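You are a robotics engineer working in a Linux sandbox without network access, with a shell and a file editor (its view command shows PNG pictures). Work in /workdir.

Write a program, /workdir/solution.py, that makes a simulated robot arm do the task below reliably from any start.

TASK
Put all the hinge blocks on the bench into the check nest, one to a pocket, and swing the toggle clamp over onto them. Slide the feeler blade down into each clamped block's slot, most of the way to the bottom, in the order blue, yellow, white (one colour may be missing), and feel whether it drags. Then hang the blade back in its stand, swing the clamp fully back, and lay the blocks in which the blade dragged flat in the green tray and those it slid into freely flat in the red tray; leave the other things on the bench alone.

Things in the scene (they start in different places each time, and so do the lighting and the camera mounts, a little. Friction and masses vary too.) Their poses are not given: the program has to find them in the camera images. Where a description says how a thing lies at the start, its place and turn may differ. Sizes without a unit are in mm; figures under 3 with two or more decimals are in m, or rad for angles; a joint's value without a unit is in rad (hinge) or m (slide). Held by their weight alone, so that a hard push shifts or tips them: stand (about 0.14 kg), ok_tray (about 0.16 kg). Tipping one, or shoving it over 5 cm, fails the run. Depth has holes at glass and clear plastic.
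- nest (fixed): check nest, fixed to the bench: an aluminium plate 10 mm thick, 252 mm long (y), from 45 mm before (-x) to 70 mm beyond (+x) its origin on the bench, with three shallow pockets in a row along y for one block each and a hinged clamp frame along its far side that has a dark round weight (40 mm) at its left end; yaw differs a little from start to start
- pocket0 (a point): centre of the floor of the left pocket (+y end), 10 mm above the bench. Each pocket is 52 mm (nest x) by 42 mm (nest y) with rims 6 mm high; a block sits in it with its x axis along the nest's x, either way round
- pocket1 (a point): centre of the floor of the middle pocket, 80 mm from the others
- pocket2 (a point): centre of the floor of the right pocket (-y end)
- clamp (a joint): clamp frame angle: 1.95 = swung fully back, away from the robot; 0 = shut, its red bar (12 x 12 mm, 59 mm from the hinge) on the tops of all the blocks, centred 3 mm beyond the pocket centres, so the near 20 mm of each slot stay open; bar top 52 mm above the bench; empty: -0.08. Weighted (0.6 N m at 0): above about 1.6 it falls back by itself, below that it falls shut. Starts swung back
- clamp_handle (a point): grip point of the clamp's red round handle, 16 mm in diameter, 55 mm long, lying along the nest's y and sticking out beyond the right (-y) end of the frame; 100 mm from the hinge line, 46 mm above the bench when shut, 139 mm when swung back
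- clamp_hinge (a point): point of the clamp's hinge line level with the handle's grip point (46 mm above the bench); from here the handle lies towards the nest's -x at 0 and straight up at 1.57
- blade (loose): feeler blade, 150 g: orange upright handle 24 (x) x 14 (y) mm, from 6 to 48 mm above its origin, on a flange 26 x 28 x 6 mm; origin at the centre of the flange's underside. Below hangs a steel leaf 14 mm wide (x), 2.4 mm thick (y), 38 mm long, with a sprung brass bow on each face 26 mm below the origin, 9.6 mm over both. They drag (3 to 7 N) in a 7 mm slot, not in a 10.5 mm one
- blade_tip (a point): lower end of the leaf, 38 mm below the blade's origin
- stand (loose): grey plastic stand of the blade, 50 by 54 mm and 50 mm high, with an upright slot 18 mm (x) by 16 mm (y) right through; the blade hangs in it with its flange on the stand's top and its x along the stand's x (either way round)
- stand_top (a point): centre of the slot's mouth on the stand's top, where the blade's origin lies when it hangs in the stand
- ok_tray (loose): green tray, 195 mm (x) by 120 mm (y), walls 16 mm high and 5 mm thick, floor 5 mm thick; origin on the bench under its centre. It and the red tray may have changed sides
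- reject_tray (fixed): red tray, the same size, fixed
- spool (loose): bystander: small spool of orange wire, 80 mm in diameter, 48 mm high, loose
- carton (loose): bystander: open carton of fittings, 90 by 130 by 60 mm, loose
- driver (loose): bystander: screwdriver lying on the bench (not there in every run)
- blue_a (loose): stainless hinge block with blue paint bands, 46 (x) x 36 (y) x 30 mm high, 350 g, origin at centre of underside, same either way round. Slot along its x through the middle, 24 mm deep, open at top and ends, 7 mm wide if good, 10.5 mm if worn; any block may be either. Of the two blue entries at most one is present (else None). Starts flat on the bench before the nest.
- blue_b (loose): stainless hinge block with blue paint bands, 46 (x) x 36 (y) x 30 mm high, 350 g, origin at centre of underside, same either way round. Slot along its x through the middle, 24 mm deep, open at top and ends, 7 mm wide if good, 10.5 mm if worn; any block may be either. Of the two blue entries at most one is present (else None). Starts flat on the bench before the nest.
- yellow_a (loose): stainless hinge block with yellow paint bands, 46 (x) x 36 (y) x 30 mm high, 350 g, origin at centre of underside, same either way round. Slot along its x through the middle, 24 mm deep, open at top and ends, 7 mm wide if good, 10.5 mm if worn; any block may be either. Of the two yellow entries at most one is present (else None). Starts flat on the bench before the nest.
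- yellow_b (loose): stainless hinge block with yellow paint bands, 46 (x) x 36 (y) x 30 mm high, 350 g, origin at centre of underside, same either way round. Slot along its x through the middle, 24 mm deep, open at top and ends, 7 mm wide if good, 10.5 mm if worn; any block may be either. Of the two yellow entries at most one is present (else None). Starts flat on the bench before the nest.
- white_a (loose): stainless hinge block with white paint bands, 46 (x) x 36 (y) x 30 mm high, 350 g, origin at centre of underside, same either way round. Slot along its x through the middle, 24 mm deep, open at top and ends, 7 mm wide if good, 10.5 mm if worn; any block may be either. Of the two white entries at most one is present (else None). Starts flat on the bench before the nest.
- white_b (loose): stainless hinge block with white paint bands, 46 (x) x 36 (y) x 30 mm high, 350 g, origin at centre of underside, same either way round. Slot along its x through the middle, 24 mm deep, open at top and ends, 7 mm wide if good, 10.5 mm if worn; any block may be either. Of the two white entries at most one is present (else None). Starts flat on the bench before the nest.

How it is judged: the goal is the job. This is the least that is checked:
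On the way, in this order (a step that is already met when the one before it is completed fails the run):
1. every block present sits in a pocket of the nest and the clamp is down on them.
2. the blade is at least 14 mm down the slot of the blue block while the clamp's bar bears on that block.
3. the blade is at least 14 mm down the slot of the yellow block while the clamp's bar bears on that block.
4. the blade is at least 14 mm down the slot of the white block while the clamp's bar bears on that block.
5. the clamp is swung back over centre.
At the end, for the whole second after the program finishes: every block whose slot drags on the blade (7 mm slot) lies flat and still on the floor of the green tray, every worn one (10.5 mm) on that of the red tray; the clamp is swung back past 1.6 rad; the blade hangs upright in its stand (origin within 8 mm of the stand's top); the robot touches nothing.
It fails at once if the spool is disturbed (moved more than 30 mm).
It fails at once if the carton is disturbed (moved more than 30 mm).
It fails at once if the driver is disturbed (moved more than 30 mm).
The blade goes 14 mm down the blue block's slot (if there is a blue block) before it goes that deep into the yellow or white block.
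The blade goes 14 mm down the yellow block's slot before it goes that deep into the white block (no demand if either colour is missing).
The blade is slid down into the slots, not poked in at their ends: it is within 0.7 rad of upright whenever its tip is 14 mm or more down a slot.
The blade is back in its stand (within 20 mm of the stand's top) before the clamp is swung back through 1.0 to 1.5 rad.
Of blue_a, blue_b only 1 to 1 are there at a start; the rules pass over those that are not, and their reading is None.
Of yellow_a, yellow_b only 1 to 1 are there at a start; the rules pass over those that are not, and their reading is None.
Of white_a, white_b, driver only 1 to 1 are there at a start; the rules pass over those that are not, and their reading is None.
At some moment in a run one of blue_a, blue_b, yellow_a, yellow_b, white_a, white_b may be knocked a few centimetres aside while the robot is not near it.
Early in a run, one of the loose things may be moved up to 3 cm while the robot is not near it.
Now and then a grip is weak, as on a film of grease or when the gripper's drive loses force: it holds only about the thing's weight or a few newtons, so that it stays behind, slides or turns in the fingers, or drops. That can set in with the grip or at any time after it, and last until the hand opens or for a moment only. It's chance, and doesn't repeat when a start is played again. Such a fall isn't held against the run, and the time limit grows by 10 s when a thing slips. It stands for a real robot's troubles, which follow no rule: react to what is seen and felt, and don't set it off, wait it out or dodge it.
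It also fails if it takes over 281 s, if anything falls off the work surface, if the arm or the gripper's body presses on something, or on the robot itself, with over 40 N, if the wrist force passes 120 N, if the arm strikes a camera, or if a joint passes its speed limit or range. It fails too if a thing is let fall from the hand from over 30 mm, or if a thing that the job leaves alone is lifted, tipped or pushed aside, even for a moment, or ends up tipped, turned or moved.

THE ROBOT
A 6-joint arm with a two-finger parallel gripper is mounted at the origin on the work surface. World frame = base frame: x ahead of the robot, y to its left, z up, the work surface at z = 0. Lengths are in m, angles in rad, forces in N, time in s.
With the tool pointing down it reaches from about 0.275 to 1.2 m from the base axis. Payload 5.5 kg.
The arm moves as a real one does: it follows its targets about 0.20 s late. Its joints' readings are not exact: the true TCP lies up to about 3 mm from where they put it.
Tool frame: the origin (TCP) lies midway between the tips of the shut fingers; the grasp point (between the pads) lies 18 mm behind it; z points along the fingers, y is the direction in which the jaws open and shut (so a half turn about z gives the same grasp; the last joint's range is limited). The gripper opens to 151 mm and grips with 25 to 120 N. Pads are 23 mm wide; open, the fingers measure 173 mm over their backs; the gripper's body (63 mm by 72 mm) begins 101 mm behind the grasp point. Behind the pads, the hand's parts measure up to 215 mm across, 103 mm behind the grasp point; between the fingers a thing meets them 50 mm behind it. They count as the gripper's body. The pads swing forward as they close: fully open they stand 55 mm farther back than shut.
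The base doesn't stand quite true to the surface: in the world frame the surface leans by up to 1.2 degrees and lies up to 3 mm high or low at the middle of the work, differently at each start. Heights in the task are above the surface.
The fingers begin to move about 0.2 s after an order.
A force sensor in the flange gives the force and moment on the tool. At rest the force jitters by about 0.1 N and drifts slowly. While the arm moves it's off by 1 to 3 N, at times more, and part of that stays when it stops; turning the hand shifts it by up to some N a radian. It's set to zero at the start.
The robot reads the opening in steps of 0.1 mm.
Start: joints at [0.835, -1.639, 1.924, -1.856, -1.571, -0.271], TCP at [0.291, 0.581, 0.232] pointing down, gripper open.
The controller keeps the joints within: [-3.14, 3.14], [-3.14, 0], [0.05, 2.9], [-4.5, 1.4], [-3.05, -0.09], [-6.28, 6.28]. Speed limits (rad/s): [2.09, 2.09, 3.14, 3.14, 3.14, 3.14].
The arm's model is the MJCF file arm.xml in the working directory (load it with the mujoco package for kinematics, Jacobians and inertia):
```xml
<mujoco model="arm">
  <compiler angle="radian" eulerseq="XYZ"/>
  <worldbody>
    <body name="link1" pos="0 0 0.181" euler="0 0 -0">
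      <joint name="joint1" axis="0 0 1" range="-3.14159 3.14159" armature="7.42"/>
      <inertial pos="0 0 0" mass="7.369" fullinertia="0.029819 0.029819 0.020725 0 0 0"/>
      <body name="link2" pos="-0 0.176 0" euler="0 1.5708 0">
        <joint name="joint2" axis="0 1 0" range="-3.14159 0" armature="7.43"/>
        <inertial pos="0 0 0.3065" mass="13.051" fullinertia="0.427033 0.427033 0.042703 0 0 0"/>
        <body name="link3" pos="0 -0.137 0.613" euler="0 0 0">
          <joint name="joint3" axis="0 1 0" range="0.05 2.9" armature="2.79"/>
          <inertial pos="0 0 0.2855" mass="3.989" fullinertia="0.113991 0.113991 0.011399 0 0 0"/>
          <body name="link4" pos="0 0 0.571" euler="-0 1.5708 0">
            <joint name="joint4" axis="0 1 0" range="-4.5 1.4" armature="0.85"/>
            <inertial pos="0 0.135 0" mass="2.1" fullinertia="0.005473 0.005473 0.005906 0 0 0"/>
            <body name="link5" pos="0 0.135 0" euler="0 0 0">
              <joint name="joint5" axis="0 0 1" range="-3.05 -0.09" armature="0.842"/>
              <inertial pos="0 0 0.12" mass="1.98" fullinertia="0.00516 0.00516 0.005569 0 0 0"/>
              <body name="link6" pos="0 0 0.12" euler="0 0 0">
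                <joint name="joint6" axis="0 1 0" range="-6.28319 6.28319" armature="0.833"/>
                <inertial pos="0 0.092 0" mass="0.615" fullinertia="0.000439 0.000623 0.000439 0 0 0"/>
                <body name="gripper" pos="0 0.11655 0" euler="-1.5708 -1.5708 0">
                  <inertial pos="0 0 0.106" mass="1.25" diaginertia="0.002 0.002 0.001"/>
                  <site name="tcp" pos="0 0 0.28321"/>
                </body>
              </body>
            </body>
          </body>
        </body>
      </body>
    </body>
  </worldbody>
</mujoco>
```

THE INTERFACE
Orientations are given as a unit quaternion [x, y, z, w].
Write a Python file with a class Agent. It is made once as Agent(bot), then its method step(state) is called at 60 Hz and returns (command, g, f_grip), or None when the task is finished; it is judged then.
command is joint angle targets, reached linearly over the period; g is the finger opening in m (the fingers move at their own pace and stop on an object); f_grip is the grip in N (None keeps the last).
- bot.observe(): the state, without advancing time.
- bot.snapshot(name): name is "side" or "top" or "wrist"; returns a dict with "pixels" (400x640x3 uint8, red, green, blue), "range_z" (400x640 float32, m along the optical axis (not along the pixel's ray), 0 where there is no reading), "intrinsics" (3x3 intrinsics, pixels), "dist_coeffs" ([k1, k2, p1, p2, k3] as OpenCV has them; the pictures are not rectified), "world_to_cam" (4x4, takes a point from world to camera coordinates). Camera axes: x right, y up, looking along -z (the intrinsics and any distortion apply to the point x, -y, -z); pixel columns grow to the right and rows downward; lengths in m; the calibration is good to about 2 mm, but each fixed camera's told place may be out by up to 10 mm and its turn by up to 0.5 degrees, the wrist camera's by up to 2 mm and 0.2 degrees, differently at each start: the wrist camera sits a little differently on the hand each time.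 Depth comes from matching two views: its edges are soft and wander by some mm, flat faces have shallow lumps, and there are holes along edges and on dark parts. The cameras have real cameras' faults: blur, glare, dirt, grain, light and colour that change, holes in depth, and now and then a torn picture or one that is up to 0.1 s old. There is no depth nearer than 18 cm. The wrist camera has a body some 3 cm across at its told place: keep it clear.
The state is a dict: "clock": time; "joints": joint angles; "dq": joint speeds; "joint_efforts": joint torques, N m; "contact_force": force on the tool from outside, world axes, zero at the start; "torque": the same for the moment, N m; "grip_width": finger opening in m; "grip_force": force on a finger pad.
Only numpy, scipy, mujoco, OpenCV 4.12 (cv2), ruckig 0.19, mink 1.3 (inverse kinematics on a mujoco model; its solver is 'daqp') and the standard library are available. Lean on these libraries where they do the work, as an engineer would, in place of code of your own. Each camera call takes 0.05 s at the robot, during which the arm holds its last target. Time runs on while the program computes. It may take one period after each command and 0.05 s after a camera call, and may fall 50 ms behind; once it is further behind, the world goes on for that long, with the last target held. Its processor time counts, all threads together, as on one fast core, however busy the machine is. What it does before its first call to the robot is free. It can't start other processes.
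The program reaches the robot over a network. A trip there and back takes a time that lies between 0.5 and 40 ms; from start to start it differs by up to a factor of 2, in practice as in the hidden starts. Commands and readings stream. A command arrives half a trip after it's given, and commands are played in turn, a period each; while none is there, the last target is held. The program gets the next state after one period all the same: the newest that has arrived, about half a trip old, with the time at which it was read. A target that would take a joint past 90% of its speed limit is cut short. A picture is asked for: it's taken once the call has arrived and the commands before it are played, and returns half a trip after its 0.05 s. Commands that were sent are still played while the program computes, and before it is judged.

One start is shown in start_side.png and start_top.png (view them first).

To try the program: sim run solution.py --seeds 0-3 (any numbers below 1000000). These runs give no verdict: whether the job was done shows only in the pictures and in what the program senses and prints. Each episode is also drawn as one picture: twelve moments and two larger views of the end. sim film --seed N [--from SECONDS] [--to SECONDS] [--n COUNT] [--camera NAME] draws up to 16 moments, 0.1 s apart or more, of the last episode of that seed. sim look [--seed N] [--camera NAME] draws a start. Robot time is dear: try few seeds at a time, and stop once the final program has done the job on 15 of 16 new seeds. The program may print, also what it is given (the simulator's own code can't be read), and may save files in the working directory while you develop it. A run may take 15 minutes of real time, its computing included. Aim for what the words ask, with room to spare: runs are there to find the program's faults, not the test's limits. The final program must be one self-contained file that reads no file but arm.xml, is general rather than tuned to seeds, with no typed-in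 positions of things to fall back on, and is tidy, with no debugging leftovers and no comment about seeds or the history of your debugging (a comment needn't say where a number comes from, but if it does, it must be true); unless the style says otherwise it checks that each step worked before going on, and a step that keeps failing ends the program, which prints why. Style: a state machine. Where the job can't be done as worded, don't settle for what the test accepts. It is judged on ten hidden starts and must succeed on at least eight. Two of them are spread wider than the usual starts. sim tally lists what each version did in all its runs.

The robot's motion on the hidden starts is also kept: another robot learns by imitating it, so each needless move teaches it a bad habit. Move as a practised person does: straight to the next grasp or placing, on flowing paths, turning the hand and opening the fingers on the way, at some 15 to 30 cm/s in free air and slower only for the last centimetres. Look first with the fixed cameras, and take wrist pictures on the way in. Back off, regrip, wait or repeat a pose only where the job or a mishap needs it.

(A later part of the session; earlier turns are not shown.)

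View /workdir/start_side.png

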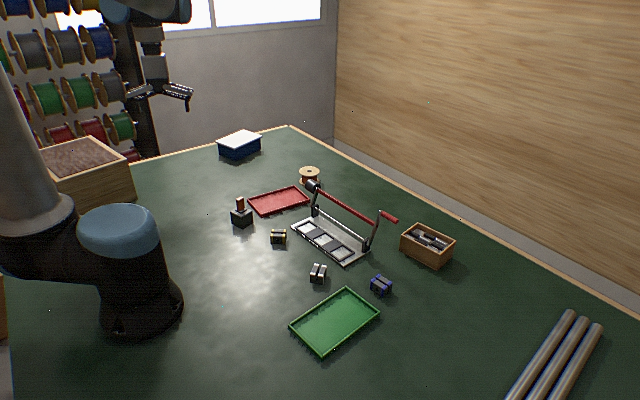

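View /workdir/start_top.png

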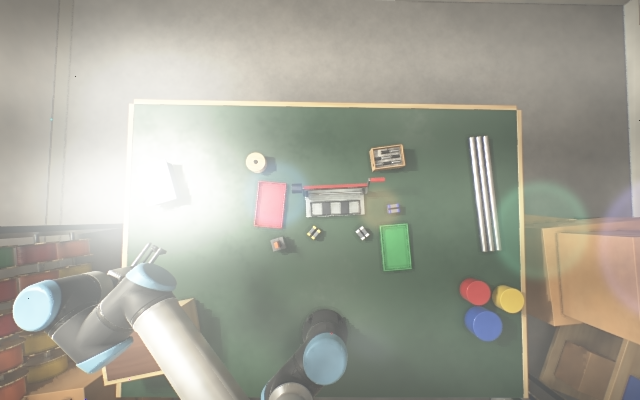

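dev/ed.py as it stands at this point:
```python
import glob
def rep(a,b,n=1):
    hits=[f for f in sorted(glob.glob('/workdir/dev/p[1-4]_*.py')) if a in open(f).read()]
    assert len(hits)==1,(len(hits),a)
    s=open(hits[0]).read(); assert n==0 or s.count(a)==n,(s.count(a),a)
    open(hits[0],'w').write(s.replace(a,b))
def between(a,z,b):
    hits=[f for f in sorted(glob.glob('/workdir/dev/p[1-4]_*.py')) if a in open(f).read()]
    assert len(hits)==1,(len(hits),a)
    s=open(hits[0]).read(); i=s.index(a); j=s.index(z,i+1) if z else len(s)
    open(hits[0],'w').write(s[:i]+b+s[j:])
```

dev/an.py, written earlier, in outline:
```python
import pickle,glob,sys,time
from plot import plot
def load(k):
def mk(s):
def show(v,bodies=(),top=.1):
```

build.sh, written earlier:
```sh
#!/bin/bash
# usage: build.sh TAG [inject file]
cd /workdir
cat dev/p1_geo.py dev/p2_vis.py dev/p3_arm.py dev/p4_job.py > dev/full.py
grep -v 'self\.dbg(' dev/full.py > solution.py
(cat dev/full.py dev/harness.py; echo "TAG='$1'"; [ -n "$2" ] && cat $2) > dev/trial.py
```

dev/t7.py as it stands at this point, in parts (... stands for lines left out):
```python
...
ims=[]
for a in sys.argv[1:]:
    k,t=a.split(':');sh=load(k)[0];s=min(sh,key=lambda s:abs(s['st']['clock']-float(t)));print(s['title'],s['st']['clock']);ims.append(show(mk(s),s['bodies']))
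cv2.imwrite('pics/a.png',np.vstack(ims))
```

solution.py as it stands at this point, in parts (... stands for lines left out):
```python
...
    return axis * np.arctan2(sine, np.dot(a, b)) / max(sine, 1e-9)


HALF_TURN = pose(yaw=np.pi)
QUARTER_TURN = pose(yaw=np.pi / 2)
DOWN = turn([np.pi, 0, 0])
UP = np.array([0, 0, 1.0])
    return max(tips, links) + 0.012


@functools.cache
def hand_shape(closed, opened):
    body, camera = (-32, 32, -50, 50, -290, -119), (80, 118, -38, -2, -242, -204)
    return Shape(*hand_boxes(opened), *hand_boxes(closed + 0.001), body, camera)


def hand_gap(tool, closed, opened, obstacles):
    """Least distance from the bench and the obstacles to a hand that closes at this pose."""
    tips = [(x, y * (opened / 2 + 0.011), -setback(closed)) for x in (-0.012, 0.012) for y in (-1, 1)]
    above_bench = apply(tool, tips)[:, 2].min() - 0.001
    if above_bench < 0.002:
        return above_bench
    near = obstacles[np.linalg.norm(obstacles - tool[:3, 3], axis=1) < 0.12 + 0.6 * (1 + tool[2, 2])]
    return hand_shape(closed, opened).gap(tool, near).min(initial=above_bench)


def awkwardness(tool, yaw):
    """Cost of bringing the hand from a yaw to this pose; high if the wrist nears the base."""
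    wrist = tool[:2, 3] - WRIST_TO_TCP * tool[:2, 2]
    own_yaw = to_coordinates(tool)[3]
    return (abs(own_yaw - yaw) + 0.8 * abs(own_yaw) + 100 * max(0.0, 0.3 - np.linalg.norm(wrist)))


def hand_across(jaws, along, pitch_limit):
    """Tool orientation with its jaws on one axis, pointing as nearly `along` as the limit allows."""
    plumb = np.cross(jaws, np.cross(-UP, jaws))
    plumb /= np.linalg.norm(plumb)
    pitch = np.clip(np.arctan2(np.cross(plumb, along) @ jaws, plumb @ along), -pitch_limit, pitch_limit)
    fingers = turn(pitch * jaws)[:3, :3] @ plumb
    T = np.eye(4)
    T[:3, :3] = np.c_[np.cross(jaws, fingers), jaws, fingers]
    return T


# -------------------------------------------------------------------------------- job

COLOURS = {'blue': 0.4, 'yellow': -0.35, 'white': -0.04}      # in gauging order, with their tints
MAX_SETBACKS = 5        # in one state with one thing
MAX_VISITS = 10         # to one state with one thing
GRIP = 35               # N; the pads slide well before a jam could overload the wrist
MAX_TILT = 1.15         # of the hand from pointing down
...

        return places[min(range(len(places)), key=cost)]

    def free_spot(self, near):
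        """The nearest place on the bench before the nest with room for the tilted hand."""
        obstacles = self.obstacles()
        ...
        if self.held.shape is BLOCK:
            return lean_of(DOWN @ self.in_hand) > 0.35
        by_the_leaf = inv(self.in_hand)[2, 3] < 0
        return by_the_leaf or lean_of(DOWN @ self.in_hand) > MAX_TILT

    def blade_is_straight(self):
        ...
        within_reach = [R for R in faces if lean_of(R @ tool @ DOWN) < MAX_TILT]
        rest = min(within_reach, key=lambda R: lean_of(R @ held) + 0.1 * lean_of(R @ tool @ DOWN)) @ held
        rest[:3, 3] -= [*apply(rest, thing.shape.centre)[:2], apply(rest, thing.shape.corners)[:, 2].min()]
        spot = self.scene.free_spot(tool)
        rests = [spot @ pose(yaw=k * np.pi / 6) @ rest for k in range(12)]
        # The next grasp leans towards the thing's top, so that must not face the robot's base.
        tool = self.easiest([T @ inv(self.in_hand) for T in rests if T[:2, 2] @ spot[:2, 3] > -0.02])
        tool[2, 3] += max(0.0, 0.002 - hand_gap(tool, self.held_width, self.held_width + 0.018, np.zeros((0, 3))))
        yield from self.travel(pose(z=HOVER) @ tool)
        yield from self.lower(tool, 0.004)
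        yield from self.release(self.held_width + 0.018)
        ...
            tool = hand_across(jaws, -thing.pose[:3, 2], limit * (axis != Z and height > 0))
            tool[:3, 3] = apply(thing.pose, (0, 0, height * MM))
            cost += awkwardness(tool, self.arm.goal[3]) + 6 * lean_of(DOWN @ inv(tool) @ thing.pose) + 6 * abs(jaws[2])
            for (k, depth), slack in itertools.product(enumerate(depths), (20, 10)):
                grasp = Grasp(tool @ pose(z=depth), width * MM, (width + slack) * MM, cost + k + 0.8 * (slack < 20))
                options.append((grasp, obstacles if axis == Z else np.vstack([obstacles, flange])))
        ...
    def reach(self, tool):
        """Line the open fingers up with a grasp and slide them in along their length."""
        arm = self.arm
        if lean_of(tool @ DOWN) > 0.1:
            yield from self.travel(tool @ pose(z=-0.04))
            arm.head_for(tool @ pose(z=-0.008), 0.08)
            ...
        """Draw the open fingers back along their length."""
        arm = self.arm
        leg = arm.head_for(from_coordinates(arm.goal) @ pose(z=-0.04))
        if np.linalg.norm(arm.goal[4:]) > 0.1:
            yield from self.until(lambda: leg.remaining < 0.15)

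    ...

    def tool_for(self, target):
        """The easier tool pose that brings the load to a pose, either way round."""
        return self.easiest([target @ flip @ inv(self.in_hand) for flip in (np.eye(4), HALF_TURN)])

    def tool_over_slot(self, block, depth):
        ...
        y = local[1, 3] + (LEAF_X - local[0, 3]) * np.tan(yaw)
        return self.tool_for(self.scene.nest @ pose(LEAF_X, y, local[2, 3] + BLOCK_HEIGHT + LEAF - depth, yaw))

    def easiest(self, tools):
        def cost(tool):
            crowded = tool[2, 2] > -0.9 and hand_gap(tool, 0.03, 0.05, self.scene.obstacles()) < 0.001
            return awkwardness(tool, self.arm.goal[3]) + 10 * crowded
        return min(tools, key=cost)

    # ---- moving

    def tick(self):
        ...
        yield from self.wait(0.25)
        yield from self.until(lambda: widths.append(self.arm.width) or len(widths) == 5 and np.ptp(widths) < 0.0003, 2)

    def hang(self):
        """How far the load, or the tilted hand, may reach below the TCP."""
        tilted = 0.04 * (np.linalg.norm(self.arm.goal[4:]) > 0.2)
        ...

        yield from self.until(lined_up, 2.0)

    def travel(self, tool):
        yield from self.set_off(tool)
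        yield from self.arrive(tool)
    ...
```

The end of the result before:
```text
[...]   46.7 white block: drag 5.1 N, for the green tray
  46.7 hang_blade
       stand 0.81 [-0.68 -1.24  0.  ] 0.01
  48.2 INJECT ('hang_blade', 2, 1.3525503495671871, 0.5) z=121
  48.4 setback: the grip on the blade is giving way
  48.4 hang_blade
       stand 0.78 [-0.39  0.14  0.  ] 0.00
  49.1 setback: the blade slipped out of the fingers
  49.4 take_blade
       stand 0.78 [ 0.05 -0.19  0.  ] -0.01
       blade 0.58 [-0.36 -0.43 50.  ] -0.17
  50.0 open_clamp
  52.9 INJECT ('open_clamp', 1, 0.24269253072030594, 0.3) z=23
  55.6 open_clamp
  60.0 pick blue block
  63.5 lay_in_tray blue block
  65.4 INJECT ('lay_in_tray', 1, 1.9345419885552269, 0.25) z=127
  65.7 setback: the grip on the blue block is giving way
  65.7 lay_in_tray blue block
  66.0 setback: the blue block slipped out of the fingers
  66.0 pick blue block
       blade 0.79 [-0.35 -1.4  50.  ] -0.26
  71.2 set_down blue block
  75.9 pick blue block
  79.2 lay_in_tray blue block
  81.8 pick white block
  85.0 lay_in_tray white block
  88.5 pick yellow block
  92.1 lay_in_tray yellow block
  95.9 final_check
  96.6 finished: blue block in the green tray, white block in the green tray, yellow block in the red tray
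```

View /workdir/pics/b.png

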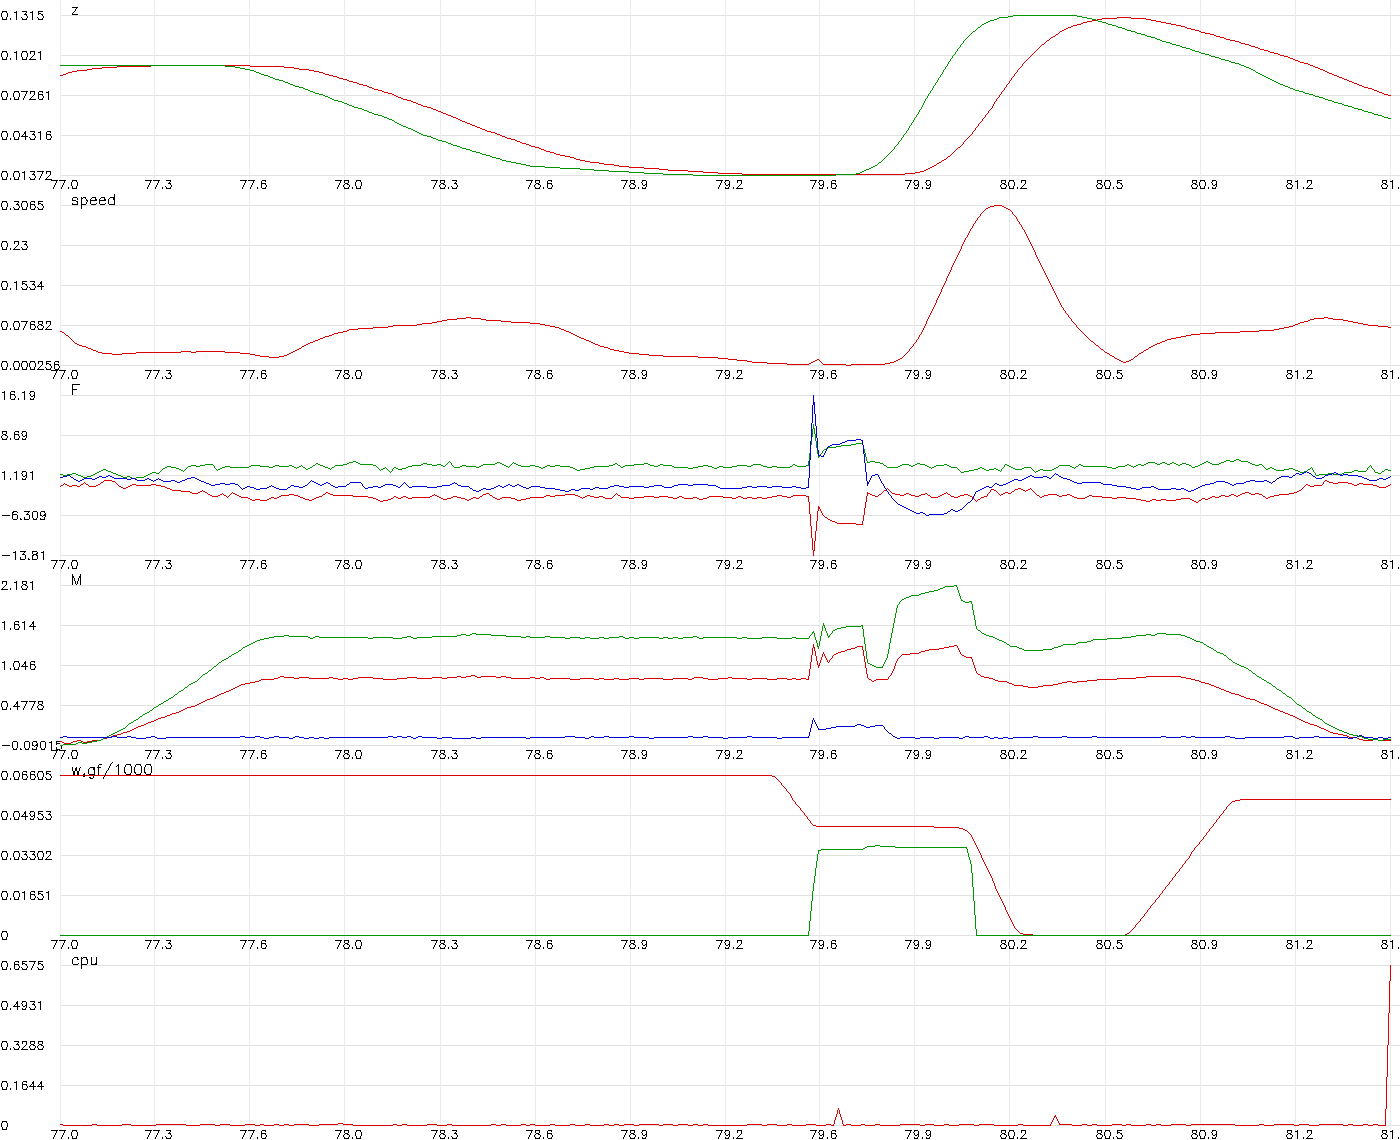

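```bash
cd /workdir; sim film --seed 11 --from 88 --to 103.1 --n 16; sed -i 's/np.linalg.norm(st\[.contact_force.\])>90 and not s.mem.get(.d.)/np.linalg.norm(st["contact_force"])>36 and st["clock"]>s.mem.get("d",0)+1/; s/s.mem\[.d.\]=1/s.mem["d"]=st["clock"]/' dev/harness.py; grep -n 'mem' dev/harness.py
```

View /workdir/pics/film_33_11.png

```text
picture: /workdir/pics/part_2_11.png
17:        s.title='';s.log=[];s.lines=[];super().__init__(_Bot(bot,s));s.mem={}
30:        if r is None or (np.linalg.norm(st["contact_force"])>36 and st["clock"]>s.mem.get("d",0)+1):
31:            s.mem["d"]=st["clock"]
```

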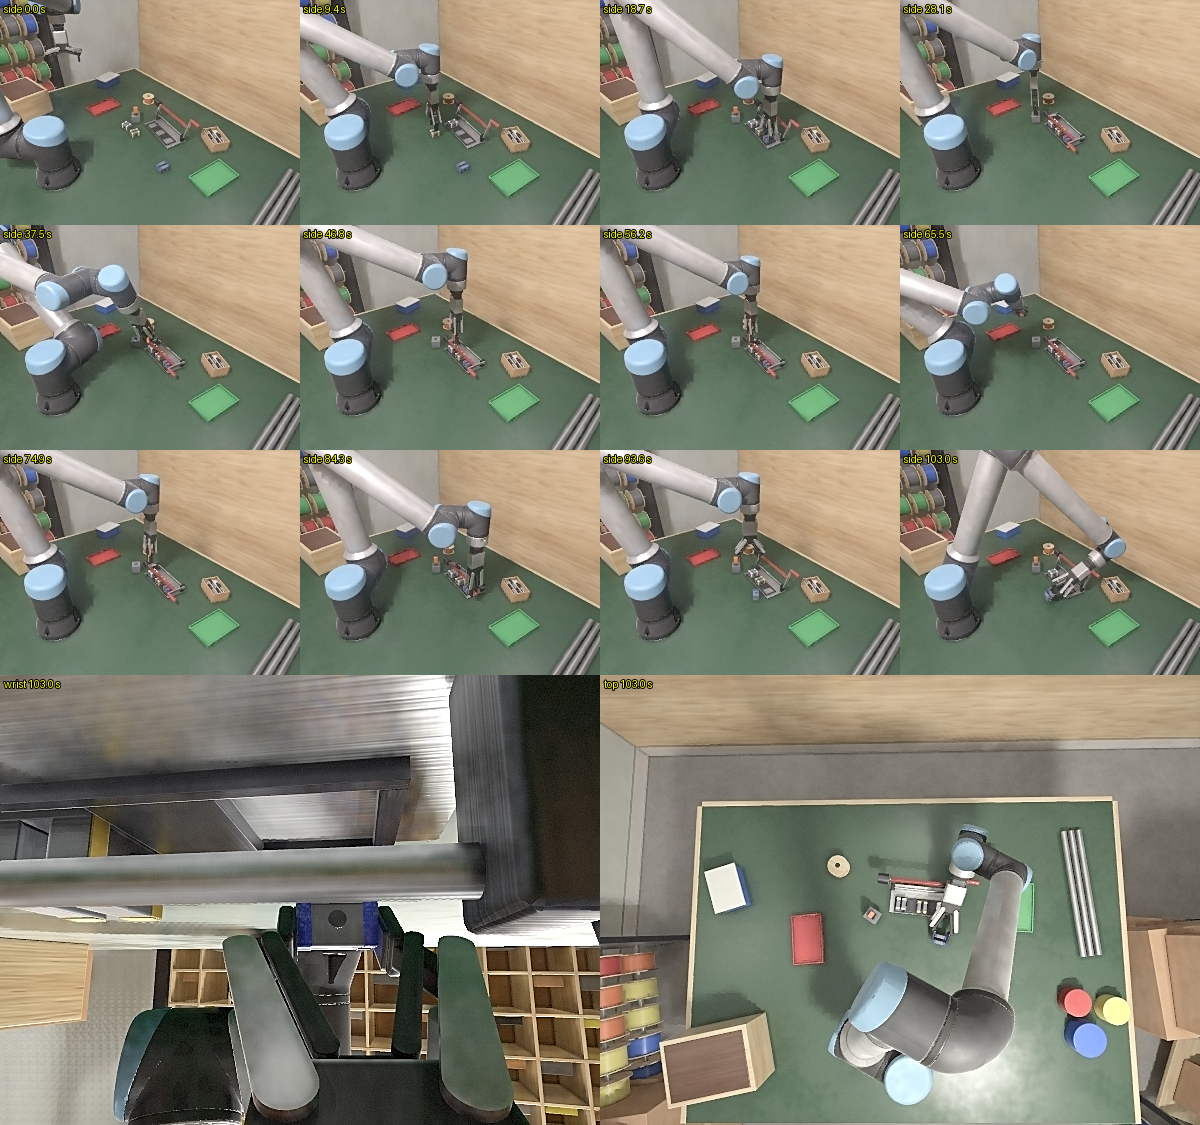

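```bash
cd /workdir/dev; python - <<'E'
from ed import *
between("@functools.cache","def hand_across",'''@functools.cache
def hand_shape(closed, opened):
    """The hand as it closes, with its body, the camera and the wrist drawn generously."""
    body, wrist = (-42, 42, -50, 50, -283, -115), (-65, 65, -65, 65, -470, -283)
    camera = (0, 130, -50, 10, -275, -192)
    return Shape(*hand_boxes(opened), *hand_boxes(closed + 0.001), body, wrist, camera)


def is_tilted(tool):
    return lean_of(tool @ DOWN) > 0.15


def hand_gap(tool, closed, opened, obstacles):
    """Least distance from the bench and the obstacles to a hand that comes down and closes here."""
    tips = [(x, y * (opened / 2 + 0.011), -setback(closed)) for x in (-0.012, 0.012) for y in (-1, 1)]
    above_bench = apply(tool, tips)[:, 2].min() - 0.001
    if above_bench < 0.002:
        return above_bench
    hand = hand_shape(closed, opened)
    local = apply(inv(tool), obstacles)
    if is_tilted(tool):
        local = np.vstack([local - drop * tool[2, :3] for drop in np.arange(0, 0.13, 0.03)])
    near = local[np.all((local > hand.corners[0] - 0.02) & (local < hand.corners[-1] + 0.02), axis=1)]
    return min(above_bench, hand.gap(np.eye(4), near).min(initial=0.02))


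def base_room(tool):
    """How much nearer to the robot's base the wrist could come; negative if it is too near."""
    wrist = tool[:2, 3] - WRIST_TO_TCP * tool[:2, 2]
    return np.linalg.norm(wrist) - 0.28 - 0.1 * np.linalg.norm(tool[:2, 2])


def awkwardness(tool, yaw):
    """Cost of bringing the hand from a yaw to this pose, and on to its usual yaw."""
    own_yaw = to_coordinates(tool)[3]
    return abs(own_yaw - yaw) + 0.8 * abs(own_yaw) + 300 * max(0.0, -base_room(tool))


''')
between("    def easiest(","    # ---- moving",'''    def is_safe(self, tool):
        """Whether the hand can let go of a load at this pose. Only a tilted hand is in doubt."""
        return not is_tilted(tool) or (base_room(tool) > 0
                                       and hand_gap(tool, 0.03, 0.066, self.scene.obstacles(STAND)) > 0)

    def easiest(self, tools):
        return min(tools, key=lambda tool: awkwardness(tool, self.arm.goal[3]) + 30 * (not self.is_safe(tool)))

    def can_hang(self, in_hand):
        return any(self.is_safe(self.scene.stand @ STAND_TOP @ flip @ inv(in_hand)) for flip in FLIPS)

''')
rep("for flip in (np.eye(4), HALF_TURN)","for flip in FLIPS")
rep("HALF_TURN = pose(yaw=np.pi)\n","FLIPS = np.eye(4), pose(yaw=np.pi)\n")
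rep("return by_the_leaf or lean_of(DOWN @ self.in_hand) > MAX_TILT","return by_the_leaf or lean_of(DOWN @ self.in_hand) > MAX_TILT or not self.can_hang(self.in_hand)")
rep('''            for (k, depth), slack in''','''            if thing.shape is BLADE and limit and lean_of(thing.pose) > 0.3:
                cost += 4 * (not self.can_hang(inv(tool) @ thing.pose))
            for (k, depth), slack in''')
between("        spot = self.scene.free_spot(tool)","        yield from self.travel(pose(z=HOVER) @ tool)",'''        lowest = hand_gap(rest @ inv(self.in_hand), 0.03, 0.066, np.zeros((0, 3)))
        rest[2, 3] += max(0.0, 0.0025 - lowest)
        for spot in self.scene.free_spots(tool):
            rests = [spot @ pose(yaw=k * np.pi / 6) @ rest for k in range(12)]
            # The next grasp leans towards the thing's top, so that must not face the base or the nest.
            tool = self.easiest([T @ inv(self.in_hand) for T in rests if -0.05 < T[:2, 2] @ spot[:2, 3] < 0.25])
            if self.is_safe(tool):
                break
        else:
            raise Abort(f'there is no room to set the {thing.name} down')
''')
between("    def free_spot(","class Agent",'''    def free_spots(self, near):
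        """Clear places on the bench before the nest, the roomy and near ones first."""
        obstacles = self.obstacles()
        spots = [self.nest @ pose(x, y) for x in (-0.2, -0.16, -0.12) for y in np.arange(-0.2, 0.21, 0.04)]

        def cost(spot):
            room = np.linalg.norm(obstacles[:, :2] - spot[:2, 3], axis=1).min()
            return 10 * max(0.0, 0.085 - room) + distance(spot, near)

        return sorted(spots, key=cost)[:10]


''')
between("    def hang(self):","    def travel(",'''    def clear_height(self, obstacles, start, end):
        """Lowest TCP height at which the hand and its load pass between two sets of coordinates."""
        hang = max(0.0, apply(self.in_hand, self.held.shape.corners)[:, 2].max()) if self.held else 0.0
        if not any(is_tilted(from_coordinates(c)) for c in (start, end)):
            return clear_height(obstacles, start, end, hang)
        way = np.linspace(start, end, 8)
        way[:, Z] = clear_height(obstacles, start, end, 0.08 if self.held else 0.03)
        while min(hand_gap(from_coordinates(c), 0.03, 0.066, obstacles) for c in way) < 0.015:
            way[:, Z] += 0.03
        return way[0, Z]

    def set_off(self, tool):
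        """Rise as high as the way needs, and start across as soon as the hand is clear."""
        arm, target = self.arm, to_coordinates(tool)
        obstacles, start = self.scene.obstacles(), arm.goal
        span = np.linalg.norm((target - start)[:2])
        if span < 0.008 and np.linalg.norm((target - start)[3:]) < 0.1:
            return arm.head_for(tool)
        needed = max(self.clear_height(obstacles, begin, target) for begin in (start, arm.now))
        cruise = max(needed + 0.006, target[Z] + min(0.03, 0.18 * span))
        if cruise > start[Z]:
            arm.head_for_height(cruise)
        nearby = start + (target - start) * min(1.0, 0.04 / max(span, 1e-6))
        needed = max(self.clear_height(obstacles, start, nearby) - 0.008, needed - 0.04)
        yield from self.until(lambda: arm.now[Z] >= min(needed, arm.goal[Z] - 0.001))
        leg = arm.head_for(tool, keep_height=True)
        if cruise < start[Z] - 0.01:
            arm.head_for_height(cruise, min(0.2, (start[Z] - cruise) / leg.remaining * 1.5))
        return leg

    def arrive(self, tool):
        """Curve down to a pose; returns when the hand is straight above it and still sinking."""
        arm, target, obstacles = self.arm, to_coordinates(tool), self.scene.obstacles()
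        arm.head_for(tool, keep_height=True)
        drop = target[Z] - arm.goal[Z]
        descent = Leg.straight(np.eye(6)[Z] * drop, np.clip(abs(drop) / 0.6, 0.01, 0.22))
        tilted = is_tilted(tool) or is_tilted(arm.tool)

        def may_descend():
            if arm.remaining < 0.2:
                return True
            return (not tilted and arm.remaining < descent.remaining - 0.35
                    and self.clear_height(obstacles, arm.now, target) < target[Z] + 0.012)

        def lined_up():
            return np.all(np.abs(arm.actual - target) < [0.002, 0.002, 0.03, 0.03, 0.02, 0.02])

        yield from self.until(may_descend)
        arm.add(descent)
        yield from self.until(lined_up, 3.0)

''')
rep("if lean_of(tool @ DOWN) > 0.1:","if is_tilted(tool):")
rep("if np.linalg.norm(arm.goal[4:]) > 0.1:","if is_tilted(arm.tool):")
E
cd ..; dev/build.sh h; export OPENBLAS_NUM_THREADS=1;  cat > dev/t8.py <<'E'
from an import *
s=min(load('g_3169')[0],key=lambda s:abs(s['st']['clock']-33.8));v=mk(s);B=[(Shape(*b),T) for b,T in s['bodies']]
T0=[T for b,T in s['bodies'] if b==BLADE.boxes][0];sc=[b for b in B if b[1] is not T0]
oq=Patch.quality
def q(p,T):
    r=oq(p,T);print('q',r,np.mean(p.error(T)>.008));global TT;TT=T;return r
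Patch.quality=q;TT=T0
print([(len(c),np.ptp(c,axis=0)) for c in loose_clusters(v,T0,.11,.006,sc)])
print(any_pose(v,BLADE,BLADE_HANDLE,T0,.11,sc));cv2.imwrite('pics/a.png',show(v,[(BLADE,TT)],.05))
E
python dev/t8.py
```

View /workdir/pics/a.png

```text
[(2259, array([0.08, 0.04, 0.02], dtype=float32))]
q 0.5660592 0.021731403909621732
[[-0.37 -0.05 -0.93  0.51]
 [ 0.92 -0.16 -0.36  0.07]
 [-0.13 -0.99  0.11  0.04]
 [ 0.    0.    0.    1.  ]]
```

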